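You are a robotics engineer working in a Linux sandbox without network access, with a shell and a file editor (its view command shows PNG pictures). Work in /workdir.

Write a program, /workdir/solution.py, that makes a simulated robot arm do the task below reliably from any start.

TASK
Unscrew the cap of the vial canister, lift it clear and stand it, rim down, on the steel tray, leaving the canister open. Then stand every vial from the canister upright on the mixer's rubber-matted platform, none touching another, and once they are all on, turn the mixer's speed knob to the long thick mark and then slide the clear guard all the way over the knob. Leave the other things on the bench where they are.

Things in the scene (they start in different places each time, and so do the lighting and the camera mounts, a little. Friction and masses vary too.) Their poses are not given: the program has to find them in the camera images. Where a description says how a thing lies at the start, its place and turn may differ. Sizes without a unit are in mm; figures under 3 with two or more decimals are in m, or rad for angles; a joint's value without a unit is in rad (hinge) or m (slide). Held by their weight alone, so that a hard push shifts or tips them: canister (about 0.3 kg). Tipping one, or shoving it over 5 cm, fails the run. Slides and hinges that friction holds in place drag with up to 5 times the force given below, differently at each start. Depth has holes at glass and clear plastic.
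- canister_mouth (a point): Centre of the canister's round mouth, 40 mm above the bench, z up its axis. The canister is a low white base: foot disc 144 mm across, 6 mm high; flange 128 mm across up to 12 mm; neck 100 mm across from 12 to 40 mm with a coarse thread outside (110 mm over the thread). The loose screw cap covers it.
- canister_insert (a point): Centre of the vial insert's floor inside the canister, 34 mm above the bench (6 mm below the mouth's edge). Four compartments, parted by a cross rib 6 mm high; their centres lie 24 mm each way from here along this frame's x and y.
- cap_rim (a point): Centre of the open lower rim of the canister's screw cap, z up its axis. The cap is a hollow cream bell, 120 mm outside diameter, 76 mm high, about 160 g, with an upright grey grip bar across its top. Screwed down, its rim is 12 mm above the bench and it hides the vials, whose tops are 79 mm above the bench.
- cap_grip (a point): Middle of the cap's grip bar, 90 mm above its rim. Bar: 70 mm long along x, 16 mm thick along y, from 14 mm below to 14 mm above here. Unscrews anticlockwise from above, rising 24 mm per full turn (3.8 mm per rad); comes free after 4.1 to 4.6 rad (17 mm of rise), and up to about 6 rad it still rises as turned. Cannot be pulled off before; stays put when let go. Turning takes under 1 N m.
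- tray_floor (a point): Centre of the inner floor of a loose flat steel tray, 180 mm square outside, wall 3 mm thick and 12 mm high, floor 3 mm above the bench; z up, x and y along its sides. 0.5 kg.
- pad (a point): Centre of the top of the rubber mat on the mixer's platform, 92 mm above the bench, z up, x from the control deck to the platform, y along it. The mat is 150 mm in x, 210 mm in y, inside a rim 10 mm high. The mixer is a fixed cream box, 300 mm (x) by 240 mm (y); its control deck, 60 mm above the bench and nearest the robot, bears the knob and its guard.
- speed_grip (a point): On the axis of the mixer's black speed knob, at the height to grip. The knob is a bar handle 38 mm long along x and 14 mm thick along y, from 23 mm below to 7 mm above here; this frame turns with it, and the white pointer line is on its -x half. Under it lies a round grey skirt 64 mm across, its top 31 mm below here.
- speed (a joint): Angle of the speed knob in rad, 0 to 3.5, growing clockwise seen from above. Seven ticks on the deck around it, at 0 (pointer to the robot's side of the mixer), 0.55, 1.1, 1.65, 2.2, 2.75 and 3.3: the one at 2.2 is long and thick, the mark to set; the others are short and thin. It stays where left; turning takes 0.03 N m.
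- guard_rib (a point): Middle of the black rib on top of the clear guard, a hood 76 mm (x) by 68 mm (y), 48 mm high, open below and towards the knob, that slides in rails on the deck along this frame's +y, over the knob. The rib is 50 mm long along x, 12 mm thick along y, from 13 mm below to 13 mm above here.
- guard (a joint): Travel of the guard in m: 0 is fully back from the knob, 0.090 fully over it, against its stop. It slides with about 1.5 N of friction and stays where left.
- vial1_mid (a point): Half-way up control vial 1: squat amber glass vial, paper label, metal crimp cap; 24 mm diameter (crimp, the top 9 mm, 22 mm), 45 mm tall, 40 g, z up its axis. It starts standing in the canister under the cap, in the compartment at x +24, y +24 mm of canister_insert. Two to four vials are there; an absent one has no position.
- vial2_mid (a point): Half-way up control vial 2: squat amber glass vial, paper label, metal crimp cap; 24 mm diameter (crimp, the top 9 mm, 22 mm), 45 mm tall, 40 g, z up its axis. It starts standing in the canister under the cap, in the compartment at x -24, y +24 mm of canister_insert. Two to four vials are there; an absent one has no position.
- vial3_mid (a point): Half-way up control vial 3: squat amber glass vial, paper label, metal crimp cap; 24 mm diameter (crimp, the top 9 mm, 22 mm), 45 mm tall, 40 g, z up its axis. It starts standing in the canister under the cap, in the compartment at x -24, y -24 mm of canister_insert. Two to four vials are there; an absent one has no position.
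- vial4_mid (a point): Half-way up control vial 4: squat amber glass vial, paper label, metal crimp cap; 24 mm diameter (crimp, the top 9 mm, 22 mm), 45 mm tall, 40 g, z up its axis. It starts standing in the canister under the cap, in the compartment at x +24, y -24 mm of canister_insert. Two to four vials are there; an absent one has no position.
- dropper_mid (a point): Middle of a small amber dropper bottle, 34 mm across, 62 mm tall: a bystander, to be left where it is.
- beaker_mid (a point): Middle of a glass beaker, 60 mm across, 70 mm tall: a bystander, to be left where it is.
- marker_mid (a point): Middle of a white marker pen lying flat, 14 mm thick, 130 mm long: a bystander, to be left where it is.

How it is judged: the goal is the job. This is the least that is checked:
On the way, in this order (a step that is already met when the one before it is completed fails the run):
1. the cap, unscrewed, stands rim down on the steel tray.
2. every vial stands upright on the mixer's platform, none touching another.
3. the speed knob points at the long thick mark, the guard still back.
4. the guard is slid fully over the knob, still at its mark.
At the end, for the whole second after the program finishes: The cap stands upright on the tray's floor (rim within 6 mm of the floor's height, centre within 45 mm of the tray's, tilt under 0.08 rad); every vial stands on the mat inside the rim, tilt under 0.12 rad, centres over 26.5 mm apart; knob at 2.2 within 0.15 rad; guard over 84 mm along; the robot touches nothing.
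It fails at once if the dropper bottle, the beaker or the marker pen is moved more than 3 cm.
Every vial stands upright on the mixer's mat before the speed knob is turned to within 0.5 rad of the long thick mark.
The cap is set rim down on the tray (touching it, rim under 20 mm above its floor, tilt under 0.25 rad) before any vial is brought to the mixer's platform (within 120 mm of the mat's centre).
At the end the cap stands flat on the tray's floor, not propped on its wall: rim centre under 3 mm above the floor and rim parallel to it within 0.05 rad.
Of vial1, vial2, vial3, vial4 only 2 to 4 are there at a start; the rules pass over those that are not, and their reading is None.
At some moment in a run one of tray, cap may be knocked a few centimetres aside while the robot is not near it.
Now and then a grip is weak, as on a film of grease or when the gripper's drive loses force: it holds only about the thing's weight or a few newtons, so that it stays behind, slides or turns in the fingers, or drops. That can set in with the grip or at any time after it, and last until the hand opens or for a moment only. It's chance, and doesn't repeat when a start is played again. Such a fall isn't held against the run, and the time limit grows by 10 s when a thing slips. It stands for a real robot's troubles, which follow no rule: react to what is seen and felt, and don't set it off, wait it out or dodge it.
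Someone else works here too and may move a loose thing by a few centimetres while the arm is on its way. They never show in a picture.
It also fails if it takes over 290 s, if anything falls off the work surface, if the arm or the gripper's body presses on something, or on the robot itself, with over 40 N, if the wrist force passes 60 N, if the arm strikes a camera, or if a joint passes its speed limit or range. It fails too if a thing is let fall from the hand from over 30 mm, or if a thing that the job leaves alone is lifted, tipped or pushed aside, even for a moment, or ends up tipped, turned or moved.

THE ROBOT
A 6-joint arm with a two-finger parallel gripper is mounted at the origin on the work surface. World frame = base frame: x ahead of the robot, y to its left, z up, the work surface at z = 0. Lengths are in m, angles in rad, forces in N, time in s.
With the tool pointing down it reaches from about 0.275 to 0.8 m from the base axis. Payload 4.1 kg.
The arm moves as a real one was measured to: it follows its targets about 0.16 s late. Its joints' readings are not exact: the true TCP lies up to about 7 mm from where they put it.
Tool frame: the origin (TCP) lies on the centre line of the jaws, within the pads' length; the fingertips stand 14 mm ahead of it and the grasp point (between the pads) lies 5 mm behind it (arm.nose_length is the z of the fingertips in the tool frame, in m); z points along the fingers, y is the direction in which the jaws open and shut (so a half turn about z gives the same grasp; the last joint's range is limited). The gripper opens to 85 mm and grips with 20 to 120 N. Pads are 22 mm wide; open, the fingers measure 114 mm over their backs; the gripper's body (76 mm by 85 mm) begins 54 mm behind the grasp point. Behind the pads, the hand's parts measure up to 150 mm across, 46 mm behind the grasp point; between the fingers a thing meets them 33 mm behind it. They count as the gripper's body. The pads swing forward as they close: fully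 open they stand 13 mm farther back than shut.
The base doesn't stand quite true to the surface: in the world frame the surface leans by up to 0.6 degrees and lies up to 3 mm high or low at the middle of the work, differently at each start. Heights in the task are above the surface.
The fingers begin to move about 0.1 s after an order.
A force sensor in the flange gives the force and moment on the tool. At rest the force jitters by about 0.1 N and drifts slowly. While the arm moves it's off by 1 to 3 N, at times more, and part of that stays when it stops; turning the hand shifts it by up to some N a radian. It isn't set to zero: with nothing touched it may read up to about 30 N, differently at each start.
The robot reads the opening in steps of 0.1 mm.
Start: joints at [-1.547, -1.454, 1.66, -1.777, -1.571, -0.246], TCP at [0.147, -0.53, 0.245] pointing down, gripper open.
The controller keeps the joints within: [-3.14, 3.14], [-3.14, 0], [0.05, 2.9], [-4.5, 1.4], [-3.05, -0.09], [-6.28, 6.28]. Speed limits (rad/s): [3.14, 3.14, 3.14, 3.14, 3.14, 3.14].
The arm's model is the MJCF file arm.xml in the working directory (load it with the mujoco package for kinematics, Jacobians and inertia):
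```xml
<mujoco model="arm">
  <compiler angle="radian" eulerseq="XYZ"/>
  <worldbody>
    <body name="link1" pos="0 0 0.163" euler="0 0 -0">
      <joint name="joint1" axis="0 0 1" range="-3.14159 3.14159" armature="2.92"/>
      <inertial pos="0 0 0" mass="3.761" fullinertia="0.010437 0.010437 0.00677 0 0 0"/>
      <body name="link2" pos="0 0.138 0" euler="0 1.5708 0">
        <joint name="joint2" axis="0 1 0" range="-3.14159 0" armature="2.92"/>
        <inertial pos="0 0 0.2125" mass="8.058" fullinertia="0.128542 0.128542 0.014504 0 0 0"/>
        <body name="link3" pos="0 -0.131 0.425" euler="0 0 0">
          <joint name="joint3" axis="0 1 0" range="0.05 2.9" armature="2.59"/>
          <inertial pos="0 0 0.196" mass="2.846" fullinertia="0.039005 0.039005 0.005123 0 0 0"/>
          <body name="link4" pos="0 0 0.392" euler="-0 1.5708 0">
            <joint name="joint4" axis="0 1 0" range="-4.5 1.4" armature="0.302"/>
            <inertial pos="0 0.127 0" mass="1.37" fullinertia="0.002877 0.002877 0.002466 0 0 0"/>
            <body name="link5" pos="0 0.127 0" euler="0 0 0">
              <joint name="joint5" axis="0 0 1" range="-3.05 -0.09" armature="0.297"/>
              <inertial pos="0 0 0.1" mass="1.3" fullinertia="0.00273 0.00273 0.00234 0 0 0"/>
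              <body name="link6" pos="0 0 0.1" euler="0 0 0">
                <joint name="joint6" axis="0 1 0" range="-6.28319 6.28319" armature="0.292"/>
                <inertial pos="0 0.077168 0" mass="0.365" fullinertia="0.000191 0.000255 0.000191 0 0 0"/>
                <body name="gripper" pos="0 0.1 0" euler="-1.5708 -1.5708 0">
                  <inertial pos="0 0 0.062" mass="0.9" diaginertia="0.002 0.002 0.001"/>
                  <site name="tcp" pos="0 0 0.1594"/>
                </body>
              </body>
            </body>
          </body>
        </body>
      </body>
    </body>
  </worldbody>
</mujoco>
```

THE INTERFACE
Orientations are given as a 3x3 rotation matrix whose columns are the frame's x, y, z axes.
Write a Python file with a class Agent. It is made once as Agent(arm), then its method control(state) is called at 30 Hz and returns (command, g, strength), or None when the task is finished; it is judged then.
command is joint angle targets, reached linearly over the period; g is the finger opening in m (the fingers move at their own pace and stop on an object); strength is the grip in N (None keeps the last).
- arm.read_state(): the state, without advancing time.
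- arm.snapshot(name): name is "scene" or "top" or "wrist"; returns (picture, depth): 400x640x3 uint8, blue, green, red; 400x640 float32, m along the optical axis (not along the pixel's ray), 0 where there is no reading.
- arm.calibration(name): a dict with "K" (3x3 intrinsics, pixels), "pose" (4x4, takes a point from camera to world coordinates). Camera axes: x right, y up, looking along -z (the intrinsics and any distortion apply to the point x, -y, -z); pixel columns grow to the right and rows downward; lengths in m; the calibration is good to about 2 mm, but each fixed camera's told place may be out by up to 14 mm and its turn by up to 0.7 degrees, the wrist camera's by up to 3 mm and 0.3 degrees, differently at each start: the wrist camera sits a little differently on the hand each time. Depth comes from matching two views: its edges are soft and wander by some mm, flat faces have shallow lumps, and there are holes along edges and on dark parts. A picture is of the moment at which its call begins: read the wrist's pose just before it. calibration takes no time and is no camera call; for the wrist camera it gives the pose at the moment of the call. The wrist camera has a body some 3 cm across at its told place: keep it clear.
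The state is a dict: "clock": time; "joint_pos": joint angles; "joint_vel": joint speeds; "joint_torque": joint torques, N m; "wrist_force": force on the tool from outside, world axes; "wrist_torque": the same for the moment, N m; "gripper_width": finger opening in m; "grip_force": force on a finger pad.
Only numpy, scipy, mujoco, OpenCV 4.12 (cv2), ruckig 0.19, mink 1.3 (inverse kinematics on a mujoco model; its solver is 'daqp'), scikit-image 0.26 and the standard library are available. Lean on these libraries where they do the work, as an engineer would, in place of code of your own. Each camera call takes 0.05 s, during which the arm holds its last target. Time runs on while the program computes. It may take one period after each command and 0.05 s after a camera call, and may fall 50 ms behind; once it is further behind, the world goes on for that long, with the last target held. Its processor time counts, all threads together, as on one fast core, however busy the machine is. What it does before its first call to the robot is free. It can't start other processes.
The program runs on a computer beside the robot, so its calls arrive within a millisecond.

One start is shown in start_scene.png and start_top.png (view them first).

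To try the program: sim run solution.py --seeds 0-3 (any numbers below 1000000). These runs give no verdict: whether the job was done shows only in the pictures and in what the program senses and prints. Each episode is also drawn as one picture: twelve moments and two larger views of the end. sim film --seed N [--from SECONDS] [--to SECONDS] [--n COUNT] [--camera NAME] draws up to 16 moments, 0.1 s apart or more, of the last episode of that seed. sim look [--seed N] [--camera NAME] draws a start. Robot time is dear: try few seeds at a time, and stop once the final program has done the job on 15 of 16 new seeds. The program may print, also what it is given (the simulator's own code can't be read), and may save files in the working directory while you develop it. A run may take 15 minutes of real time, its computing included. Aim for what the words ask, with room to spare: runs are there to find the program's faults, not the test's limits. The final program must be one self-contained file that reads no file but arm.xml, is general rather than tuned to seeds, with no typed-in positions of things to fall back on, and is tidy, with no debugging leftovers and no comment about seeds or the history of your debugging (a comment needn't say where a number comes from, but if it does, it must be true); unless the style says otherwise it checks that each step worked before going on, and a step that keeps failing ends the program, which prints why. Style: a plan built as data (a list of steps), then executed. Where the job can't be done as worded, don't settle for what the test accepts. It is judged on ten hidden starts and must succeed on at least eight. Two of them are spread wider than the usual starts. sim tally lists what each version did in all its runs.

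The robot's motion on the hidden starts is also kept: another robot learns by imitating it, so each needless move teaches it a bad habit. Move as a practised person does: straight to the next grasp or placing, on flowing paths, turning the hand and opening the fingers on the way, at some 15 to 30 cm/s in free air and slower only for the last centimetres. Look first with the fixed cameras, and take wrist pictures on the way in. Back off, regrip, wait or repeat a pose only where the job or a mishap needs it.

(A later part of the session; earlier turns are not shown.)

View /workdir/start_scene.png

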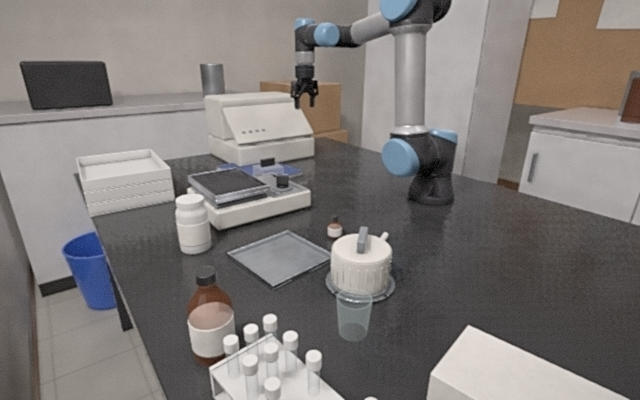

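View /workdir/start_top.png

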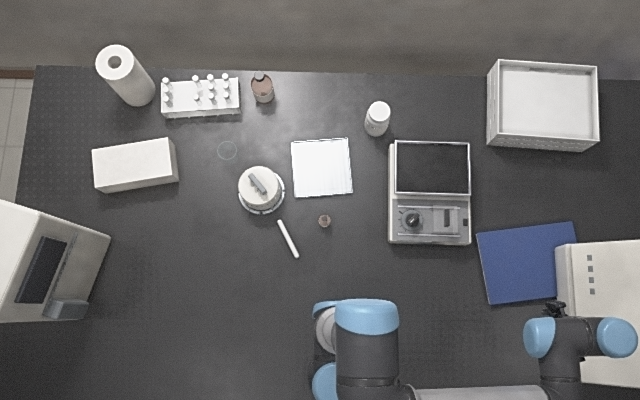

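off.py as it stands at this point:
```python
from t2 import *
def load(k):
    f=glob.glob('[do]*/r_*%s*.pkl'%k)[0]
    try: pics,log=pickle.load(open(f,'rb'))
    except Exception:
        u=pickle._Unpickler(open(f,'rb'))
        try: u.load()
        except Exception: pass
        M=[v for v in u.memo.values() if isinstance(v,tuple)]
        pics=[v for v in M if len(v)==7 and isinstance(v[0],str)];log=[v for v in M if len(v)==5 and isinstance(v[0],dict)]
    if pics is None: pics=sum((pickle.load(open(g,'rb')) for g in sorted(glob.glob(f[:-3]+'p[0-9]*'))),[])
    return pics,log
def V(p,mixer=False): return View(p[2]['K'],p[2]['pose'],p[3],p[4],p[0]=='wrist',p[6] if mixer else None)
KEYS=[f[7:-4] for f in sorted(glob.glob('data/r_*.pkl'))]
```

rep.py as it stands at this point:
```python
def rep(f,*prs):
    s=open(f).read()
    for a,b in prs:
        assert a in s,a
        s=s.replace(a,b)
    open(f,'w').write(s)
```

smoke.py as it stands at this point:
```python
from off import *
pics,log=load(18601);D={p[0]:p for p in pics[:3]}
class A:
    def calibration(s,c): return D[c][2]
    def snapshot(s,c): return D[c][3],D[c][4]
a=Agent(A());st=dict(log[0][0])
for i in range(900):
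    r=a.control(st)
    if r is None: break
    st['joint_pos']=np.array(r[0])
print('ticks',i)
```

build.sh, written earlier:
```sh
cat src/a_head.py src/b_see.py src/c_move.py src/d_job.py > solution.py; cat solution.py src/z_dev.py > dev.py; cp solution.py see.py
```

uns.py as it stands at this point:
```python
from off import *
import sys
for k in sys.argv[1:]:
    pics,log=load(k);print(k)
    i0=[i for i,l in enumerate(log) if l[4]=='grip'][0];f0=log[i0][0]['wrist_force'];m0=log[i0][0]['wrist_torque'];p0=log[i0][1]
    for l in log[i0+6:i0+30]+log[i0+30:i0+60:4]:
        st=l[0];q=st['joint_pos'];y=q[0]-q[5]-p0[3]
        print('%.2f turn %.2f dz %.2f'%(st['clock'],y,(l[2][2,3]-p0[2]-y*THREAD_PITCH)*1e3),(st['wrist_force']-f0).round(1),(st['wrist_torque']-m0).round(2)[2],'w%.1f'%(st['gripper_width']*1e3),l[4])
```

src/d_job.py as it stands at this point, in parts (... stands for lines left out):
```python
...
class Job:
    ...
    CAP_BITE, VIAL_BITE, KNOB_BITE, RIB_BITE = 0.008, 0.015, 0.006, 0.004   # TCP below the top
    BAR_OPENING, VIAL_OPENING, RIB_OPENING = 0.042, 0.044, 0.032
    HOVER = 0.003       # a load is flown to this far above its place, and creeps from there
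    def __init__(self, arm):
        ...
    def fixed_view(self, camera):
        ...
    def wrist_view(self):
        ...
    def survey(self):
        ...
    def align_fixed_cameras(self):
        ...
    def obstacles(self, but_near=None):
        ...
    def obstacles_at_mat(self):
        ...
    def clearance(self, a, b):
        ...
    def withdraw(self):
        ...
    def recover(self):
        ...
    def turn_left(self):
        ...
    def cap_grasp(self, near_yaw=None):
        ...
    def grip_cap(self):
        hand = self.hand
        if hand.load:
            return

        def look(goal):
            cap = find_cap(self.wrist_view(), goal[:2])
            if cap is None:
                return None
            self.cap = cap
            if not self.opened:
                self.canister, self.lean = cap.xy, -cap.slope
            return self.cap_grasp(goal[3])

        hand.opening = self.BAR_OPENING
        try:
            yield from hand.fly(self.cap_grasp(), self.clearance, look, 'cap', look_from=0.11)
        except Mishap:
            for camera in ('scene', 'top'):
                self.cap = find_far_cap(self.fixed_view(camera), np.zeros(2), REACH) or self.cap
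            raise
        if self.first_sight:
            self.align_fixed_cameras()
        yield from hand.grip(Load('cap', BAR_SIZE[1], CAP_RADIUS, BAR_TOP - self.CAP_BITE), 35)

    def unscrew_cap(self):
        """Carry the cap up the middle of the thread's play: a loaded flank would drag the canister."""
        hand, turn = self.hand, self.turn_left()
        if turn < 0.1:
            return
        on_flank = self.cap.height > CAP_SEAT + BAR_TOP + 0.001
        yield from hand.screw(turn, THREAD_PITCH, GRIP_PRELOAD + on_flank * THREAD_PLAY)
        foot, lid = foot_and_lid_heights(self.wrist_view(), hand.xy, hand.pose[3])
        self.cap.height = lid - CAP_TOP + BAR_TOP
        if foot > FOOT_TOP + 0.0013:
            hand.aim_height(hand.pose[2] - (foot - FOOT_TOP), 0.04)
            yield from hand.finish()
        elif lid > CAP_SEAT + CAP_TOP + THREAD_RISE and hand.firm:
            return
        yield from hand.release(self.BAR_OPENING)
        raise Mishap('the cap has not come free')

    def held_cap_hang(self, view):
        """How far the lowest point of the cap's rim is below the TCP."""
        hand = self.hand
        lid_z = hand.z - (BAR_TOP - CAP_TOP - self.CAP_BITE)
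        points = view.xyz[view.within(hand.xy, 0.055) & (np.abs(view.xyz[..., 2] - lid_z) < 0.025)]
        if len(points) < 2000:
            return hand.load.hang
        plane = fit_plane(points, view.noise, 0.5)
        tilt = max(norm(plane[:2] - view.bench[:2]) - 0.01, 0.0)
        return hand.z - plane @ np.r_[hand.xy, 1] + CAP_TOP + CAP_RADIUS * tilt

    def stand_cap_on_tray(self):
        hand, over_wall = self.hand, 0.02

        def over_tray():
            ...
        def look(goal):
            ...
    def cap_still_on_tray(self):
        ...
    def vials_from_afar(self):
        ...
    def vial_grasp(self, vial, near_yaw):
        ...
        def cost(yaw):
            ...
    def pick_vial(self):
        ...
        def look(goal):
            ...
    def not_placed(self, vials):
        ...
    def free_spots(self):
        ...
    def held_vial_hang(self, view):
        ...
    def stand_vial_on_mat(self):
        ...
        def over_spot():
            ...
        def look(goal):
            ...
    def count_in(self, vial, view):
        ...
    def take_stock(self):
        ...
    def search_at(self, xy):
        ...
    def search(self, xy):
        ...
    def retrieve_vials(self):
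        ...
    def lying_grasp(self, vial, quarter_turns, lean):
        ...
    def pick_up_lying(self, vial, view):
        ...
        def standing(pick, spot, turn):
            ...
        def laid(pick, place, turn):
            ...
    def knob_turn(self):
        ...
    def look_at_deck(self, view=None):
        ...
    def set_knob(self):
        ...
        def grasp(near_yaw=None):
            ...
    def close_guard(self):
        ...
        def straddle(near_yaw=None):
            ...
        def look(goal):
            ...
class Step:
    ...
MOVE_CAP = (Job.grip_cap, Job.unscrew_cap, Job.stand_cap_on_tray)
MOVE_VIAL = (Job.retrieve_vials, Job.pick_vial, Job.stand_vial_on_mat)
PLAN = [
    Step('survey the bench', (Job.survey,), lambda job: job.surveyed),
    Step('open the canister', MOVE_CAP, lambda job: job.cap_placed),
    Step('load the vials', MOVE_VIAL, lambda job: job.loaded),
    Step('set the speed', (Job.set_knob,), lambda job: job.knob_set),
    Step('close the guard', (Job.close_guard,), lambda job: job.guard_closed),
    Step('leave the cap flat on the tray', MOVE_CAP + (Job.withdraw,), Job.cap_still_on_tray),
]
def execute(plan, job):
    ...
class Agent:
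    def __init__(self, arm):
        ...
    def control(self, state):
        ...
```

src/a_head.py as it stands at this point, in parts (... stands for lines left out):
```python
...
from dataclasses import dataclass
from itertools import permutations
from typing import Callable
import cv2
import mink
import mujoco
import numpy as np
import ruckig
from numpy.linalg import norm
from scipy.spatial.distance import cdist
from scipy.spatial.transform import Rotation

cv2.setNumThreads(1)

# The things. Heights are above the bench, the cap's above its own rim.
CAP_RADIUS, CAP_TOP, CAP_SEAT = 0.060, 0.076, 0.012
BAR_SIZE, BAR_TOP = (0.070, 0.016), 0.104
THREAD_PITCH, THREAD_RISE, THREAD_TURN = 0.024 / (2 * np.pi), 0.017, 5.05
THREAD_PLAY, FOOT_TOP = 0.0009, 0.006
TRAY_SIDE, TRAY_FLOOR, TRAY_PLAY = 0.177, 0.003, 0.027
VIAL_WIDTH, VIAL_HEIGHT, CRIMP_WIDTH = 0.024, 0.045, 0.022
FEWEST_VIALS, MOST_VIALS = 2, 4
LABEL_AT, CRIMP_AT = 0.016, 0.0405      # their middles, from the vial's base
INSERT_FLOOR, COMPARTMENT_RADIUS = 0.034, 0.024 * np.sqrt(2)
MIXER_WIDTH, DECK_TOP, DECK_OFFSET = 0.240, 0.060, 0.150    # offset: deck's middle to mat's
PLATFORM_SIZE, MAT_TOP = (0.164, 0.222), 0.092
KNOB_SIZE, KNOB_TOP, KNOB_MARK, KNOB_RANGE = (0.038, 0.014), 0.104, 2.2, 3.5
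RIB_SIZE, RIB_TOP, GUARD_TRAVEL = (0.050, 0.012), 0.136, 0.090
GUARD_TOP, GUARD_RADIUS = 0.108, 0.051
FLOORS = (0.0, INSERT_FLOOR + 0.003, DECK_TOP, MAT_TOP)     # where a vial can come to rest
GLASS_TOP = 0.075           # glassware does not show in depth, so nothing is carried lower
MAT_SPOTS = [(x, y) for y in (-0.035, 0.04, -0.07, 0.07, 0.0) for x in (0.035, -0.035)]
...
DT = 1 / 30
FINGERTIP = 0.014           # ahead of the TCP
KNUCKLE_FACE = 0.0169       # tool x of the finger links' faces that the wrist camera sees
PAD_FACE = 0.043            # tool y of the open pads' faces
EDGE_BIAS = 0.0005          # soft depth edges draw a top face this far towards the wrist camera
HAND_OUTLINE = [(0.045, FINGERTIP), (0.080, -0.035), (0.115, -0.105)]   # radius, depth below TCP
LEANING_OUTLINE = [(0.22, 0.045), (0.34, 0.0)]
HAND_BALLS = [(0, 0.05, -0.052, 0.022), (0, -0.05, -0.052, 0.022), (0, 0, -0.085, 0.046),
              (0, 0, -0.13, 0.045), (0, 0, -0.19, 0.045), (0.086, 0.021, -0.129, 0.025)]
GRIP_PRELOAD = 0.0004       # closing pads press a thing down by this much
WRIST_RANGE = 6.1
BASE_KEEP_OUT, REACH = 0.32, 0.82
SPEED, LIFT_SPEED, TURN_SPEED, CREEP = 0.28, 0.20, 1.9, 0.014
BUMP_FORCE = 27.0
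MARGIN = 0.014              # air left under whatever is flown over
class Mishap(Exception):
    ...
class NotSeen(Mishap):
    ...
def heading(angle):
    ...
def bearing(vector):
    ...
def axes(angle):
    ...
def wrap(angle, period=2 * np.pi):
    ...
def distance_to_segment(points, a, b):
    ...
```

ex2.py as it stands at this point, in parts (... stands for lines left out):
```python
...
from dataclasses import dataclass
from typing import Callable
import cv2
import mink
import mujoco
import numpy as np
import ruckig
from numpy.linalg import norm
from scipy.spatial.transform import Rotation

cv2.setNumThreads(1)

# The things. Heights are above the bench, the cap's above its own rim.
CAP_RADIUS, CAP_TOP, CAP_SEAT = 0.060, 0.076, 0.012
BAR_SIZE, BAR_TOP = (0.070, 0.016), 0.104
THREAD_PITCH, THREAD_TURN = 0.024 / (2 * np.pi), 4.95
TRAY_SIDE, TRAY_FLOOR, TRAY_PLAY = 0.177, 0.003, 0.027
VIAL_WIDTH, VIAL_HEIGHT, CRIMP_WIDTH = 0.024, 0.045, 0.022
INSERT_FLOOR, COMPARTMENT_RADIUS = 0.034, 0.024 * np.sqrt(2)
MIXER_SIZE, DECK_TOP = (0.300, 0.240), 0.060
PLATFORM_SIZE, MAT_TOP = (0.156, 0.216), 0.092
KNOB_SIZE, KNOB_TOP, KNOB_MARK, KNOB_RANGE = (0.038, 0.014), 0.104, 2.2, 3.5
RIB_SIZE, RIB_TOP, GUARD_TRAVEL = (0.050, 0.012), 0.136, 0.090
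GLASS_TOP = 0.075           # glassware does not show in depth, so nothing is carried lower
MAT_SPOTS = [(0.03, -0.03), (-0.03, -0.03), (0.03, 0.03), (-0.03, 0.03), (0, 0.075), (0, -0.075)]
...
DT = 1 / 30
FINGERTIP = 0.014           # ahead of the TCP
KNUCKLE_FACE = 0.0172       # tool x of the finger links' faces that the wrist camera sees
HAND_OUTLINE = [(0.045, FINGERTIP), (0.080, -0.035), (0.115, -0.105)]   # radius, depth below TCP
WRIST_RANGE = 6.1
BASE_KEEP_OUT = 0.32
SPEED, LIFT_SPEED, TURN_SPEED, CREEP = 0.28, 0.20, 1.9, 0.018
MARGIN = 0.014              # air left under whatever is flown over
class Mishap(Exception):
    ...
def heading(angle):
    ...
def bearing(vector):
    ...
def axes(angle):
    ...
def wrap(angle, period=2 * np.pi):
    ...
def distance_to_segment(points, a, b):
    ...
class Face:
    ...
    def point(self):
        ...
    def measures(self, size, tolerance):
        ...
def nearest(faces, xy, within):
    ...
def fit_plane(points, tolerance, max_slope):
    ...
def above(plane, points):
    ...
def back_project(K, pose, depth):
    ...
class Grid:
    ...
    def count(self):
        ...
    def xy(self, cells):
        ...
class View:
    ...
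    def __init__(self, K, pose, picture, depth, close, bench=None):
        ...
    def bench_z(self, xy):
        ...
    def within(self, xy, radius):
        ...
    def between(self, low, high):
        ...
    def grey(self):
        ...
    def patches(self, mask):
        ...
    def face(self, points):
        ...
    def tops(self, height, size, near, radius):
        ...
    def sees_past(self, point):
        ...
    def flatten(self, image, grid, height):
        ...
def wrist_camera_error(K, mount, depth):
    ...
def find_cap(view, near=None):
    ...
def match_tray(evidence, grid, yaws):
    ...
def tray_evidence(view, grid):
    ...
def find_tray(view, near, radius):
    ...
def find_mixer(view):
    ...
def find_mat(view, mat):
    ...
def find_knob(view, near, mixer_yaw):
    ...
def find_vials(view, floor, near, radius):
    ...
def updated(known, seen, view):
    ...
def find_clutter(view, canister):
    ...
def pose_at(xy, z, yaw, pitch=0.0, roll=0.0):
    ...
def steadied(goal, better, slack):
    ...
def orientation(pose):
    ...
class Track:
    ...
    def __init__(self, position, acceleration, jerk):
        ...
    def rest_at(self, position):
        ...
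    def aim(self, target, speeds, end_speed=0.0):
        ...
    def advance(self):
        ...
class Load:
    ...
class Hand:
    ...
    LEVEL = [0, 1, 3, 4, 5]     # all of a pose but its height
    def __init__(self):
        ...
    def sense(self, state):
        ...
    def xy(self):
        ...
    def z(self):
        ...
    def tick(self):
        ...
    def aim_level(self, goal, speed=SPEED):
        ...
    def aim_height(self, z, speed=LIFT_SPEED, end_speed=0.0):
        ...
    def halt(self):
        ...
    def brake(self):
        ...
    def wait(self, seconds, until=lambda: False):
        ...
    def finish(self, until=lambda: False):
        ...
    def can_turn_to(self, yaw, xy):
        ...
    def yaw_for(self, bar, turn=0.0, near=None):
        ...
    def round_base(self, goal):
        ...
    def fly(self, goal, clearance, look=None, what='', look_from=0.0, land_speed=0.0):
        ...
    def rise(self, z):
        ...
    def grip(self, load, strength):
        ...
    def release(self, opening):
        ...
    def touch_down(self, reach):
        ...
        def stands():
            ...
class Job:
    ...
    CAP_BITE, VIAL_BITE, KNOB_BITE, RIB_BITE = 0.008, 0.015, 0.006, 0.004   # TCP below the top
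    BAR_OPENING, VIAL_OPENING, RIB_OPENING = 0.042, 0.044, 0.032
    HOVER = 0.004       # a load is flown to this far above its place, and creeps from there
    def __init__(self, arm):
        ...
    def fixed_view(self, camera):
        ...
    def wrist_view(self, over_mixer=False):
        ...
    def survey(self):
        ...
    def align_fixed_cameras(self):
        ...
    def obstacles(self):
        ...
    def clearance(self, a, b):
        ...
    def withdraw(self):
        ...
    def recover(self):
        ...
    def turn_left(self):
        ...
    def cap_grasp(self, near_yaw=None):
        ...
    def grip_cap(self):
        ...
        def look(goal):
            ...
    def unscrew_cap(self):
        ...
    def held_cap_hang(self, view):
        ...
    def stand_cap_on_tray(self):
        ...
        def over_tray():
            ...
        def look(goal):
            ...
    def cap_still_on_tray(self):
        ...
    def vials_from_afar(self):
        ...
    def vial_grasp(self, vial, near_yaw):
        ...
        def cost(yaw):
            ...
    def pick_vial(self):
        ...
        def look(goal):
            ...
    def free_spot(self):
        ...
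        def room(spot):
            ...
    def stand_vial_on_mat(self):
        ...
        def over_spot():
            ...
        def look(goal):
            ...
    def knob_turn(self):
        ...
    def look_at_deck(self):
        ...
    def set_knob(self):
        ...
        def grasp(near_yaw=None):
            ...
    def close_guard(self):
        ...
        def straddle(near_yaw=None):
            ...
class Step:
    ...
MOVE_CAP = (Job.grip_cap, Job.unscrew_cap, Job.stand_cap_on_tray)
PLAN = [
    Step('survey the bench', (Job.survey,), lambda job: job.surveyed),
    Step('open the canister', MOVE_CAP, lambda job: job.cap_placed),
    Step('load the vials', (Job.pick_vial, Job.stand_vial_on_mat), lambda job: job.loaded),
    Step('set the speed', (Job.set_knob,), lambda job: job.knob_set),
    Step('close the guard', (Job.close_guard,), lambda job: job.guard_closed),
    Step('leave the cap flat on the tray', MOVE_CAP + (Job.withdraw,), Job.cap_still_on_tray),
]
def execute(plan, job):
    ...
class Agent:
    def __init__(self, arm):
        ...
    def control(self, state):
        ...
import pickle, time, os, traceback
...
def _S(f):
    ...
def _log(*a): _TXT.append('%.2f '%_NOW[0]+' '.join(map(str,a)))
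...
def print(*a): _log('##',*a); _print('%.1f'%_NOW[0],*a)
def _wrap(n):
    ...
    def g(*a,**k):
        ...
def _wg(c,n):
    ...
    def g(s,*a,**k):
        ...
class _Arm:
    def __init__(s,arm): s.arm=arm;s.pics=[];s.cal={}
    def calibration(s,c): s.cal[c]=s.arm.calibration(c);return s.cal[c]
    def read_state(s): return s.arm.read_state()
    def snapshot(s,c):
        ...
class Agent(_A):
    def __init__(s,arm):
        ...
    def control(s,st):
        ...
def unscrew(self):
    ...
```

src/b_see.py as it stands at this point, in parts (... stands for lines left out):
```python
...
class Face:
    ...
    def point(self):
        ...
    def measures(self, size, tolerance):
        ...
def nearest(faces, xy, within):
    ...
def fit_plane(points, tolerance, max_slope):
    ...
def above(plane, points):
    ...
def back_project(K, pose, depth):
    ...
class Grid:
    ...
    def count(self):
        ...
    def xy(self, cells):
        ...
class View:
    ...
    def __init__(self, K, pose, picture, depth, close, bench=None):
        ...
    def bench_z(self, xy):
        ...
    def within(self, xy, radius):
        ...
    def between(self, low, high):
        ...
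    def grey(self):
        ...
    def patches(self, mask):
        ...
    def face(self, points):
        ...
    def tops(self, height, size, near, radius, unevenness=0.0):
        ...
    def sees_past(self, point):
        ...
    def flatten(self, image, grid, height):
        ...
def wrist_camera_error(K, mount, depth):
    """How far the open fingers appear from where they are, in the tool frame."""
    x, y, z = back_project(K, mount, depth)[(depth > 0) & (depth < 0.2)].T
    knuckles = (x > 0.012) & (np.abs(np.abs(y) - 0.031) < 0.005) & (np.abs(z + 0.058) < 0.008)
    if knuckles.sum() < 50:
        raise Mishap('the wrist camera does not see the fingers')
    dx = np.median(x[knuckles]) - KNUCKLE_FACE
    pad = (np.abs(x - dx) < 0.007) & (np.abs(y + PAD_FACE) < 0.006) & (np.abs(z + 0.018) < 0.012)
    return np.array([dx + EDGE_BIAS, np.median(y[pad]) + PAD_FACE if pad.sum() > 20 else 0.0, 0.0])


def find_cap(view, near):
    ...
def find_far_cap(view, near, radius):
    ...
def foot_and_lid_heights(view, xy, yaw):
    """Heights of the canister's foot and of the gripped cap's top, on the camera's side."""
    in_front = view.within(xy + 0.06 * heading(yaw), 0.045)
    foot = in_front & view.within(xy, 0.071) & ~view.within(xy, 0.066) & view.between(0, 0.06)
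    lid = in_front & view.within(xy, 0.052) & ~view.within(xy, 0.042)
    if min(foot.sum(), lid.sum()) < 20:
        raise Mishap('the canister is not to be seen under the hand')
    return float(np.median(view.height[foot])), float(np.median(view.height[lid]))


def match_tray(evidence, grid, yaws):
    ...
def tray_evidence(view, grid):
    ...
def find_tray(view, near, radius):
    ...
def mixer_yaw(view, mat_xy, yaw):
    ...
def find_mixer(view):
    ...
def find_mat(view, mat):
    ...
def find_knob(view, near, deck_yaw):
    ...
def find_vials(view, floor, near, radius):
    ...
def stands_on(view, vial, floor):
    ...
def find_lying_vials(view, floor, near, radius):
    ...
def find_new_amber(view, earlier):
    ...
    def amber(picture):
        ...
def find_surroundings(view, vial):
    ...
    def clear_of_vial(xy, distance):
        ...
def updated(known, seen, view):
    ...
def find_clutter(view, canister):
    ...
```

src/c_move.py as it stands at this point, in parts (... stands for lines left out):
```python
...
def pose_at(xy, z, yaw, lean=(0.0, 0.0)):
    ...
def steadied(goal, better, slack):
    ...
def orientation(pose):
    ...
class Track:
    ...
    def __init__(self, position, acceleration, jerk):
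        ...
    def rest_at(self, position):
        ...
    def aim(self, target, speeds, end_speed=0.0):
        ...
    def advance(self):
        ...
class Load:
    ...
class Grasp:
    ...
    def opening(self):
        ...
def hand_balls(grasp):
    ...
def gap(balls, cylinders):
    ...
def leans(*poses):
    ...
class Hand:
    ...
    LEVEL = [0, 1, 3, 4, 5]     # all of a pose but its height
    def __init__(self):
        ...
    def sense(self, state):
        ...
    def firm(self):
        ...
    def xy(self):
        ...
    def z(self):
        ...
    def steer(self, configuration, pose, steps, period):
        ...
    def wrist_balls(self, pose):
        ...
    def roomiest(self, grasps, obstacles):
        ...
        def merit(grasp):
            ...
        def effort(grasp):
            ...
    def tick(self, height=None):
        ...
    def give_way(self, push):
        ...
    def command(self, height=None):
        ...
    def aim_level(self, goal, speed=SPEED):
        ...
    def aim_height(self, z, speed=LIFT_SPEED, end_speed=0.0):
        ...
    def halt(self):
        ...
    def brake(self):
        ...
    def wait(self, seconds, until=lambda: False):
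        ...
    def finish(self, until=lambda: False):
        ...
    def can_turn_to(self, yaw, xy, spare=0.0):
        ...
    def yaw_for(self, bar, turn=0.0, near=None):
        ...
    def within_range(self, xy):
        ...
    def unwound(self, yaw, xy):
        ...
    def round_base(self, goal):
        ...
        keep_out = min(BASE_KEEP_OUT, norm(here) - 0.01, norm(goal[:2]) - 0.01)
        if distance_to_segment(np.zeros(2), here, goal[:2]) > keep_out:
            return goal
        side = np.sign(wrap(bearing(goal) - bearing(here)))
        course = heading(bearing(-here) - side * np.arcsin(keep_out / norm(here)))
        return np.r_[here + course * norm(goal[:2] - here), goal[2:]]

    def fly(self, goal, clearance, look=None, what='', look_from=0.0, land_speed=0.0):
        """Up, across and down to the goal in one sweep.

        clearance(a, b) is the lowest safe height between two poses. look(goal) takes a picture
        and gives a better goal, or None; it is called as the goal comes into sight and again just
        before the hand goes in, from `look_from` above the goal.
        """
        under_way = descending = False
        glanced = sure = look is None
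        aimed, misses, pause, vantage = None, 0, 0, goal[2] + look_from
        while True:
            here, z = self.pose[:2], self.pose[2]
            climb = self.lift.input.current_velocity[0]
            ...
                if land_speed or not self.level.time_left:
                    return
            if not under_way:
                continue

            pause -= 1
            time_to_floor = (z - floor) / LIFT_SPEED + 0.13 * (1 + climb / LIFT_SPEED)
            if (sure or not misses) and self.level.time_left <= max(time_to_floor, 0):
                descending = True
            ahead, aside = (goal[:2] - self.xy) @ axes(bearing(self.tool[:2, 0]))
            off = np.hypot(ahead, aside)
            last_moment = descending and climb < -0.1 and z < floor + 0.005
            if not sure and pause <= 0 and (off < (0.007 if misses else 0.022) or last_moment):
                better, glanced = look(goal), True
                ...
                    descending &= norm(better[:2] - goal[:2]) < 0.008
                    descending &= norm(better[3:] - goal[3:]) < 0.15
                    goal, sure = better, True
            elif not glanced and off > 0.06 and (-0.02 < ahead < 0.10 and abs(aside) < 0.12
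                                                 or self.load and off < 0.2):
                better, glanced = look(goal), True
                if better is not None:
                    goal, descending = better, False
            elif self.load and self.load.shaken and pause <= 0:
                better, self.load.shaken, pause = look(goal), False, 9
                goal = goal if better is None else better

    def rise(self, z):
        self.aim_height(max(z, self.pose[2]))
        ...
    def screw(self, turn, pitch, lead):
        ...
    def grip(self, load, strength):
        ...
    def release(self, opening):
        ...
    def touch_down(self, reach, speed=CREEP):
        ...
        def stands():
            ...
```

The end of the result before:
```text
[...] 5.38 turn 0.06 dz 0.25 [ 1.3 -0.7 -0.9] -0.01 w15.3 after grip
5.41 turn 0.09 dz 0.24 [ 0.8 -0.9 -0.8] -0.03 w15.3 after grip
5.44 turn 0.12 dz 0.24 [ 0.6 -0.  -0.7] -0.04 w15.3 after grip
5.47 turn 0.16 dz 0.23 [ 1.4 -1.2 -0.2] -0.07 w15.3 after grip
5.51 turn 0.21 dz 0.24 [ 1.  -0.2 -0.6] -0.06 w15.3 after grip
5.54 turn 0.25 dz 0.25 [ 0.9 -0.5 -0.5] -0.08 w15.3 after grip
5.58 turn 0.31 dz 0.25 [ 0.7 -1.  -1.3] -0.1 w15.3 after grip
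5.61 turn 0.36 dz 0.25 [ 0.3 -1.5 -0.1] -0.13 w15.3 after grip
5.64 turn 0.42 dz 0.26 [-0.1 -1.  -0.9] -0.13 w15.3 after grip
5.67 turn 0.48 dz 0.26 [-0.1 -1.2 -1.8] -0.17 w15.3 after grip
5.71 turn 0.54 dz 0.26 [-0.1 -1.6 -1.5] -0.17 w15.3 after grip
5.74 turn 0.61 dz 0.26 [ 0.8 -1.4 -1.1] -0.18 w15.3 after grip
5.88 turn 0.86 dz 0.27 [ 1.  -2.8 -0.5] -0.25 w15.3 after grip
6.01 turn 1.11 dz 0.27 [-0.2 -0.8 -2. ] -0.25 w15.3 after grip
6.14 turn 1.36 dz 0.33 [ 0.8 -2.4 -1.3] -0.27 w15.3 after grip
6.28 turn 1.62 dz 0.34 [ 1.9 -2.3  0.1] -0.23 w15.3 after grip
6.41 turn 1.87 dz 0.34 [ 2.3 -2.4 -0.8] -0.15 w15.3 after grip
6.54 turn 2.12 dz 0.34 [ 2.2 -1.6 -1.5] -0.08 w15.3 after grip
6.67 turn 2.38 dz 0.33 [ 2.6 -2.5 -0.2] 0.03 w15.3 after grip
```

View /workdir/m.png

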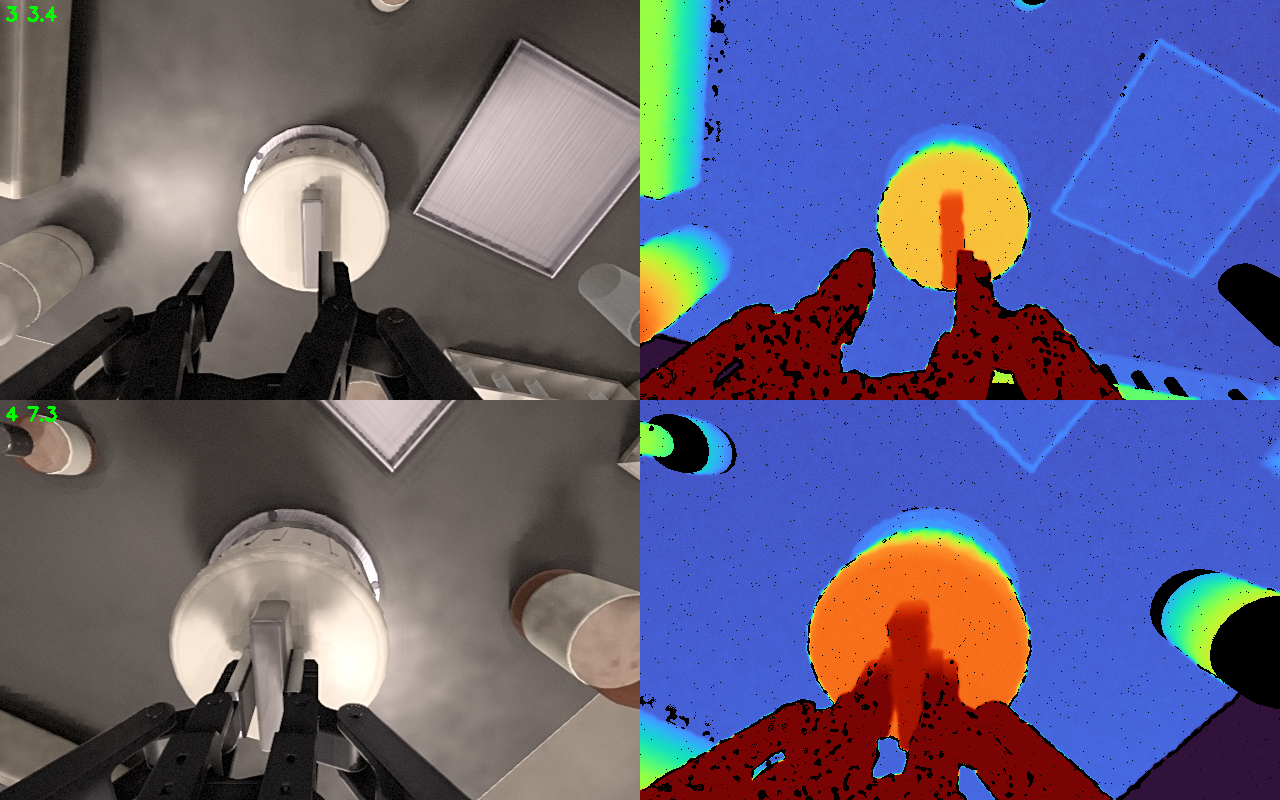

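```bash
cd /workdir; sed -i 's/i0+6:i0+30/i0+6:i0+6/;s/i0+30:i0+60:4/i0+60:i0+125:2/' uns.py; python uns.py 23755; python -c "
from off import *
for k,ii in ((23755,(4,5,6)),(23752,(5,)),(23746,(4,5)),(26130,(4,5))):
  pics,log=load(k)
  for i in ii:
    p=pics[i];v=V(p);c=p[5][:2,3];yaw=bearing(p[5][:2,0]);print(k,i,p[5][2,3],v.bench)
    for a in (-.9,0,.9): print('  ',a,[round(1e3*float(np.median(h)),1) if len(h:=v.height[v.within(c+r*heading(yaw+a),.0016)]) else None for r in np.r_[.045,np.arange(.060,.082,.002)]])
"
```

```text
23755
5.88 turn 2.50 dz 0.26 [ 0.8  8.8 -1.6] 1.34 w15.2 after grip
5.94 turn 2.63 dz 0.25 [-1.4  9.2 -2.1] 1.34 w15.2 after grip
6.01 turn 2.76 dz 0.24 [-1.7  9.6 -1.3] 1.32 w15.2 after grip
6.08 turn 2.88 dz 0.23 [-0.5 10.4 -1.5] 1.29 w15.2 after grip
6.14 turn 3.01 dz 0.22 [-1.4  9.2 -2.7] 1.26 w15.2 after grip
6.21 turn 3.14 dz 0.20 [-1.3  9.7 -1.7] 1.17 w15.2 after grip
6.28 turn 3.26 dz 0.19 [-3.3  9.7 -2.1] 1.13 w15.2 after grip
6.34 turn 3.39 dz 0.18 [-2.9  8.  -2.9] 1.08 w15.2 after grip
6.41 turn 3.52 dz 0.16 [-3.2  8.8 -1.7] 0.98 w15.2 after grip
6.47 turn 3.64 dz 0.15 [-4.1  8.4 -2.7] 0.89 w15.2 after grip
6.54 turn 3.77 dz 0.14 [-6.2  7.  -2.7] 0.82 w15.2 after grip
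6.61 turn 3.90 dz 0.11 [-5.6  5.7 -2.6] 0.74 w15.2 after grip
6.67 turn 4.02 dz 0.10 [-5.6  6.  -2.7] 0.64 w15.2 after grip
6.74 turn 4.15 dz -0.04 [-4.2  5.8 -4.3] 0.54 w15.2 after grip
6.81 turn 4.28 dz -0.13 [-5.4  5.1 -4.8] 0.47 w15.2 after grip
6.88 turn 4.40 dz -0.19 [-6.3  5.4 -5.7] 0.39 w15.2 after grip
6.94 turn 4.53 dz -0.20 [-5.1  3.9 -6. ] 0.31 w15.2 after grip
7.01 turn 4.65 dz -0.21 [-6.3  4.  -5.4] 0.21 w15.2 after grip
7.08 turn 4.77 dz -0.21 [-5.8  3.1 -4.8] 0.13 w15.2 after grip
7.14 turn 4.87 dz -0.20 [-4.8  2.7 -5.2] 0.1 w15.2 after grip
7.21 turn 4.94 dz -0.20 [-5.2  2.5 -5.6] 0.07 w15.2 after grip
7.28 turn 4.99 dz -0.20 [-4.   1.6 -5.4] 0.05 w15.2 after grip
7.39 turn 5.03 dz -0.20 [-4.2  1.8 -5.4] 0.02 w15.2 fly
7.46 turn 5.04 dz -0.17 [-4.8  1.7 -6.1] 0.02 w15.2 fly
7.53 turn 5.05 dz 0.41 [-4.4  1.5 -7. ] 0.02 w15.2 fly
7.59 turn 5.05 dz 3.14 [-4.3  1.9 -7.6] -0.0 w15.2 fly
7.66 turn 5.05 dz 9.46 [-3.6  2.7 -7.5] -0.01 w15.2 fly
7.72 turn 5.05 dz 19.21 [-4.1  2.4 -6.2] 0.01 w15.2 fly
7.79 turn 5.05 dz 30.89 [-4.3  2.1 -6. ] 0.01 w15.2 fly
7.86 turn 5.05 dz 42.38 [-5.9  2.  -5. ] -0.01 w15.2 fly
7.92 turn 5.05 dz 51.40 [-4.6  1.2 -3.5] 0.0 w15.2 fly
7.99 turn 5.05 dz 56.79 [-3.9  1.1 -3.9] 0.02 w15.2 fly
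8.06 turn 5.05 dz 59.30 [-2.8 -0.1 -5.7] 0.02 w15.2 fly
23755 4 0.1340021425658309 [ 0.0082 -0.0086  0.0026]
   -0.9 [107.1, 15.8, 9.7, 9.1, 8.7, 2.8, 0.2, -0.4, -0.1, 0.2, 0.4, 0.2, 0.2]
   0 [106.8, 13.4, 10.1, 9.4, 9.1, 6.1, 0.1, -0.3, -0.2, 0.1, 0.3, -0.2, -0.5]
   0.9 [107.3, 90.1, 77.3, 14.3, 10.0, 9.7, 9.4, 5.6, 0.6, -0.3, -0.1, 0.1, 0.1]
23755 5 0.19465447489491292 [ 0.0082 -0.0083  0.0023]
   -0.9 [168.1, 73.7, 70.0, 70.0, 69.1, 9.8, 0.6, -0.4, -0.4, -0.5, -0.6, -0.0, -0.4]
   0 [168.2, 73.4, 70.8, 70.5, 64.6, 46.8, 0.4, 0.1, -0.2, -0.2, 0.1, 0.3, -0.1]
   0.9 [168.1, 154.6, 107.4, 75.8, 70.8, 70.6, 69.8, 61.9, 54.8, 14.6, 9.8, 0.6, -0.1]
23755 6 0.1913940178280009 [ 0.0089 -0.0079  0.0027]
   -0.9 [166.2, 71.6, 68.5, 68.1, 67.4, 20.8, 3.8, 2.9, 2.8, 3.1, 3.2, 3.2, 3.0]
   0 [166.2, 97.3, 69.2, 68.6, 60.2, 30.8, 3.0, 3.0, 3.1, 3.1, 3.2, 3.3, 3.5]
   0.9 [166.1, None, 114.4, 73.9, 69.3, 68.5, 67.6, 58.0, 49.4, 29.9, 14.9, 8.7, 9.3]
23752 5 0.18847332676909853 [-0.0043 -0.0034  0.0028]
   -0.9 [168.6, 79.4, 78.9, 79.3, 79.3, 79.5, 79.6, 79.6, 78.8, 70.2, 39.8, 34.6, 33.5]
   0 [168.5, 136.9, 0.2, -0.1, -0.2, -0.4, -0.6, 0.1, 0.1, -0.1, 0.1, 0.4, -0.3]
   0.9 [168.5, 162.6, None, 9.6, 1.6, 0.4, 0.2, -0.2, 0.2, 0.5, 0.4, 0.4, 0.3]
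23746 4 0.19868433396563454 [ 0.0048 -0.0065  0.0003]
   -0.9 [14.9, 0.1, 0.3, 0.4, 0.4, 0.5, 0.1, -0.0, 0.3, 0.4, 0.2, 0.2, -0.3]
   0 [87.9, 82.4, 52.7, 12.1, 9.7, 6.6, 6.2, 5.6, 3.1, 1.6, 0.5, 0.3, 0.1]
   0.9 [97.3, 88.6, 88.5, 88.0, 88.3, 88.7, 88.4, 88.5, 88.1, 87.0, 84.7, 80.2, 60.9]
23746 5 0.1276983444751291 [ 0.0084 -0.0049 -0.0011]
   -0.9 [107.5, 89.6, 13.3, 8.1, 6.7, 5.9, 5.2, 1.9, -0.3, -0.4, 0.0, 0.5, 0.3]
   0 [107.4, 102.3, 79.9, 62.5, 8.9, 6.3, 6.0, 5.7, 2.2, 0.2, 0.2, 0.0, 0.1]
   0.9 [107.2, 103.3, 100.2, 98.3, None, None, 11.2, 6.4, 5.3, 3.4, 0.1, 0.2, 0.3]
26130 4 0.12922199887930072 [ 0.0056  0.0065 -0.0024]
   -0.9 [107.2, 16.4, 10.1, 6.4, 6.4, 6.4, 4.7, 0.9, 0.4, 0.0, -0.1, -0.3, -0.2]
   0 [107.5, 103.6, 78.0, 12.0, 8.1, 6.3, 6.2, 5.8, 5.0, 0.6, 0.1, -0.1, -0.2]
   0.9 [107.9, 106.2, 104.6, 100.2, 93.9, 38.3, 40.8, 9.4, 5.5, 3.2, 0.3, -0.0, -0.1]
26130 5 0.19059017887939053 [ 0.0048  0.0063 -0.0024]
   -0.9 [169.5, 108.3, 34.9, 34.7, 34.2, 33.9, 33.7, 33.8, 34.9, 39.7, 38.1, 34.6, 34.5]
   0 [169.6, 165.1, 139.5, 100.4, 34.3, 34.0, 33.7, 34.6, 37.9, 38.8, 35.3, 34.0, 33.6]
   0.9 [169.7, 167.8, 166.4, 164.1, 150.2, 132.0, None, 5.1, 0.3, 0.1, 0.4, -0.0, -0.0]
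```

```bash
cd /workdir; python - <<'E'
from rep import rep
s=open('src/d_job.py').read()
a=s.index('    def unscrew_cap');b=s.index('    def held_cap_hang')
s=s[:a]+'''    def unscrew_cap(self):
        """Turn the cap off, then ease it up and see that the canister stays behind.

        The canister is loose, so the hand bears the cap's weight and keeps it within the thread's
        play. It rises a little less than the thread, which leaves room for the canister to creep.
        """
        hand, turn = self.hand, self.turn_left()
        if turn < 0.1:
            return
        on_flank = self.cap.height > CAP_SEAT + BAR_TOP + 0.001
        yield from hand.screw(turn, 0.94 * THREAD_PITCH, GRIP_PRELOAD + on_flank * THREAD_PLAY)
        hand.aim_height(hand.pose[2] + 0.016, 0.08, end_speed=0.06)
        yield from hand.finish()
        foot, lid = foot_and_lid_heights(self.wrist_view(), hand.xy, hand.pose[3])
        raised, sag = foot - FOOT_TOP, hand.z - self.bench[2] - lid + CAP_TOP - hand.load.hang
        self.cap.height = lid - raised - CAP_TOP + BAR_TOP
        if raised < 0.002 and sag < 0.003 and hand.firm:
            return
        if raised >= 0.002:
            hand.aim_height(hand.z - raised + 0.003, 0.08)
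            yield from hand.finish()
            yield from hand.touch_down(0.005, 0.007)
        hand.brake()
        yield from hand.release(self.BAR_OPENING)
        raise Mishap('the cap has not come away')

'''+s[b:]
open('src/d_job.py','w').write(s)
rep('src/a_head.py',("0.017, 5.05","5.15"),("THREAD_PITCH, THREAD_RISE, THREAD_TURN","THREAD_PITCH, THREAD_TURN"))
rep('src/b_see.py',("view.within(xy, 0.071) & ~view.within(xy, 0.066) & view.between(0, 0.06)","view.within(xy, 0.074) & ~view.within(xy, 0.062) & view.between(0.004, 0.06)"),
("    return float(np.median(view.height[foot])), float","    heights = view.height[foot]\n    commonest = heights[np.argmax((np.abs(heights - heights[:, None]) < 0.0006).sum(axis=1))]\n    return float(commonest), float"),
("        raise Mishap('the wrist camera does not see the fingers')","        return np.zeros(3)"))
rep('src/c_move.py',("look_from=0.0, land_speed=0.0):","look_from=0.0, land_speed=0.0, rough=False):"),
("above the goal.\n","above the goal. The hand does not start down\n        towards a `rough` goal until it has seen it.\n"),
("if (sure or not misses) and","if (sure or not (misses or rough)) and"),("goal, descending = better, False","goal, descending, rough = better, False, False"))
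rep('src/d_job.py',("'cap', look_from=0.11)","'cap', look_from=0.11,\n                                rough=True)"))
E
sh build.sh; python smoke.py | tail -1; python -c "
from off import *
for k,i in ((23755,4),(23746,5),(26130,4),(22281,4),(22281,6)):
    p=load(k)[0][i];print(k,foot_and_lid_heights(V(p),p[5][:2,3],bearing(p[5][:2,0])))
"; mv data/r_* old/; sim run dev.py --seeds 23,28,29,30; grep foot_and data/*.txt; awk 'length>100{print FILENAME":"FNR": "$0}' src/[a-d]*.py
```

```text
ticks 326
23755 (0.009574929252266884, 0.10701961815357208)
23746 (0.006061216816306114, 0.10753072798252106)
26130 (0.0062193963676691055, 0.10739746689796448)
22281 (0.019096648320555687, 0.10700130462646484)
22281 (0.006086171604692936, 0.1084517315030098)
seed 23: ran (33.96 s, 0.29 s of it while the program computed)
  peaks (forces smoothed over 0.04 s; joint_speed as a share of its limit): {'wrist_N': 17.23, 'joint_speed': 0.6}; upsets: ['tray was moved 27 mm at 3.8 s']
  printed:
    data/r_222253367_8466
    32.3 Done.
    32.3 vials 2 knob err 0.004 rib-knob [0.0667 0.2853] cap-tray [-0.0931 -3.0088] mount [ 1.1376 -1.0107  0.    ] shift [2.8538 6.7792]
seed 28: ran (34.01 s, 1.38 s of it while the program computed)
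  peaks (forces smoothed over 0.04 s; joint_speed as a share of its limit): {'wrist_N': 17.03, 'joint_speed': 0.6}; upsets: ['cap knocked at 32.0 s']
  printed:
    data/r_222265235_8464
    32.4 Done.
    32.4 vials 2 knob err 0.003 rib-knob [ 0.3937 -0.3368] cap-tray [-18.5622 -21.2424] mount [ 2.8203 -2.3425  0.    ] shift [ 10.7574 -20.0515]
seed 29: ran (41.26 s, 0.51 s of it while the program computed)
  peaks (forces smoothed over 0.04 s; joint_speed as a share of its limit): {'wrist_N': 18.22, 'joint_speed': 0.65}; upsets: ['tray knocked at 24.3 s']
  printed:
    data/r_222266263_8461
    39.8 Done.
    39.8 vials 4 knob err -0.030 rib-knob [0.1756 0.7284] cap-tray [0.0355 0.0069] mount [-0.0209 -0.9175  0.    ] shift [ 3.6228 -9.7321]
seed 30: stopped at 29.22 s: the force at the wrist passed 60 N (29.22 s, 1.02 s of it while the program computed)
  peaks (forces smoothed over 0.04 s; joint_speed as a share of its limit): {'wrist_N': 60.05, 'joint_speed': 0.6}
  printed:
    data/r_222263840_8462
seed 23 drawn, picture: /workdir/pics/film_47_23.png
seed 28 drawn, picture: /workdir/pics/film_47_28.png
seed 29 drawn, picture: /workdir/pics/film_47_29.png
seed 30 drawn, picture: /workdir/pics/film_47_30.png
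4 run
data/r_222253367_8466.txt:7.97     foot_and_lid_heights [0.006158510223031044; 0.11153322458267212]
data/r_222265235_8464.txt:8.32     foot_and_lid_heights [0.006087391171604395; 0.1126951277256012]
data/r_222266263_8461.txt:8.20     foot_and_lid_heights [0.006129434332251549; 0.1132030338048935]
src/b_see.py:165:         bars = [bar for bar in map(view.face, view.patches(on_bar)) if bar.measures(BAR_SIZE, 0.007)]
src/b_see.py:255:     edges = edges[np.isfinite(edges) & (np.abs(view.flatten(view.height, grid, 0.08) - 0.08) < 0.03)]
src/b_see.py:264:     """The mat and the knob, roughly, from the top camera: a platform with a lower deck before it."""
src/b_see.py:271:         _, score, _, cell = cv2.minMaxLoc(platform * np.roll(deck, round(DECK_OFFSET / grid.cell), 1))
src/b_see.py:284:     """The mat, near where it is expected. Along an edge whose ends are out of sight it stays put."""
src/b_see.py:337:                 and label.size[1] > crimp.size[1] and abs(norm(axis) - CRIMP_AT + LABEL_AT) < 0.005):
src/c_move.py:249:         """The same yaw, give or take whole turns, as near as the wrist allows to the present one."""
src/d_job.py:60:         self.mount_error = wrist_camera_error(calibration['K'], mount, self.arm.snapshot('wrist')[1])
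src/d_job.py:85:         things += [(*vial.point, VIAL_WIDTH / 2) for vial in self.placed + self.waiting + self.astray]
src/d_job.py:97:         inside = np.abs((things[:, :2] - self.mat.xy) @ axes(self.mat.yaw)) < np.add(PLATFORM_SIZE, 0.04) / 2
src/d_job.py:100:         rim = self.mat.xy + np.vstack([square, square[:, ::-1]]) * PLATFORM_SIZE @ axes(self.mat.yaw).T
src/d_job.py:109:         return MARGIN + max(obstacles[gaps < radius, 2].max(initial=self.bench[2] + GLASS_TOP) + hang
src/d_job.py:298:             vial = nearest(seen, goal[:2], 0.02 if nearest(self.waiting, goal[:2], 0.02) else np.inf)
src/d_job.py:454:         obstacles = np.vstack([nearby, [0, 0, self.bench[2] - 0.005, 2.0], self.obstacles(but_near=vial.xy)])
src/d_job.py:466:             return Grasp(pose_at(xy, pick.pose[2] - vial.z + VIAL_WIDTH + view.bench_z(place) + 0.004,
src/d_job.py:473:             put = pick and hand.roomiest([standing(pick, spot, turn) for spot in self.free_spots()[:2]
src/d_job.py:482:             later = hand.roomiest([self.lying_grasp(Face(xy, view.bench_z(xy) + VIAL_WIDTH, yaw), 2, 0.7)
src/d_job.py:552:         yield from hand.fly(straddle(), self.clearance, None if self.rib_seen else look, 'guard', 0.04)
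```

```bash
cd /workdir; sim film --seed 30 --from 27.9 --to 29.22 --n 12 --camera wrist; cp $(ls -t pics/*.png | head -1) m2.png
```

View /workdir/pics/film_47_30.png

View /workdir/m2.png

```text
picture: /workdir/pics/part_1_30.png
```

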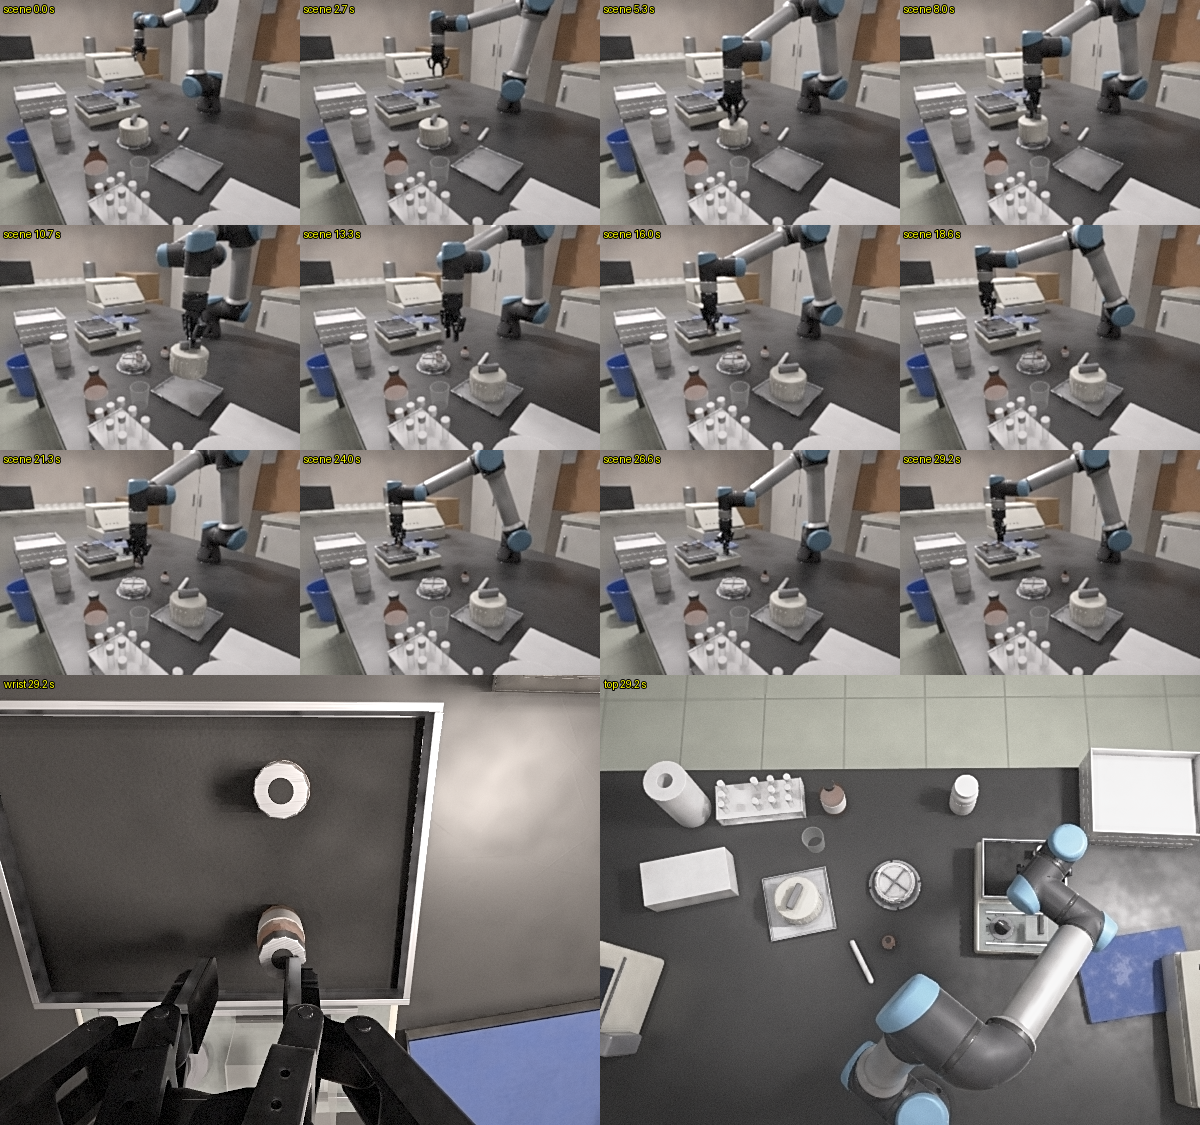

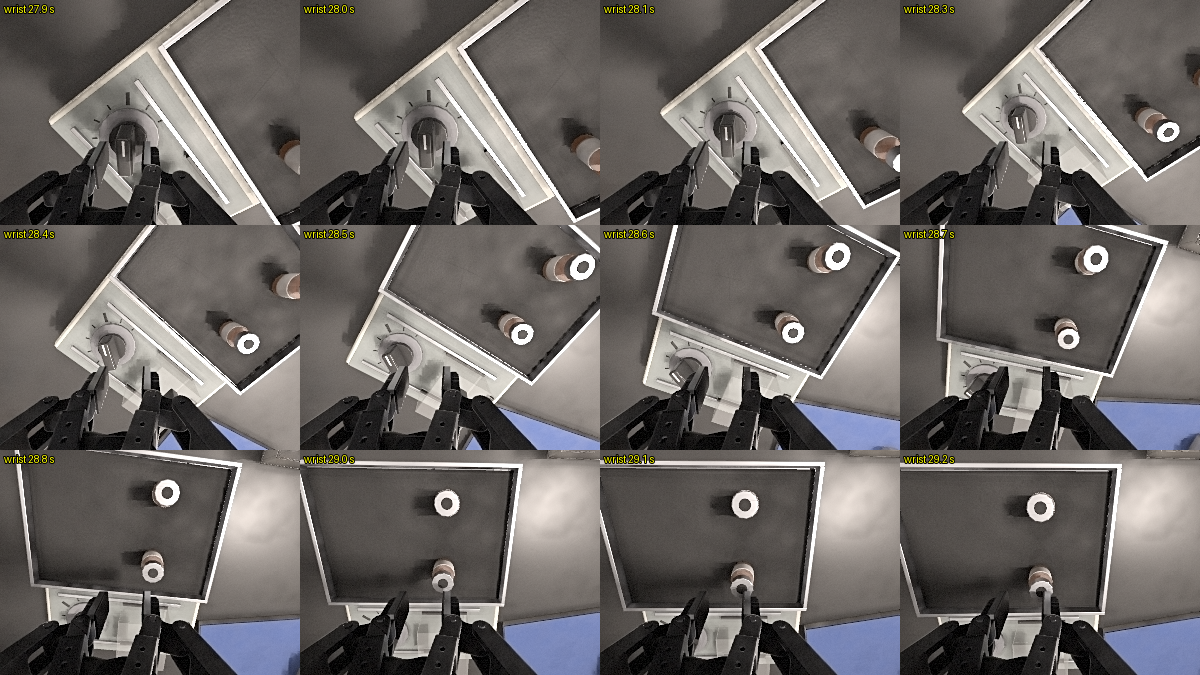

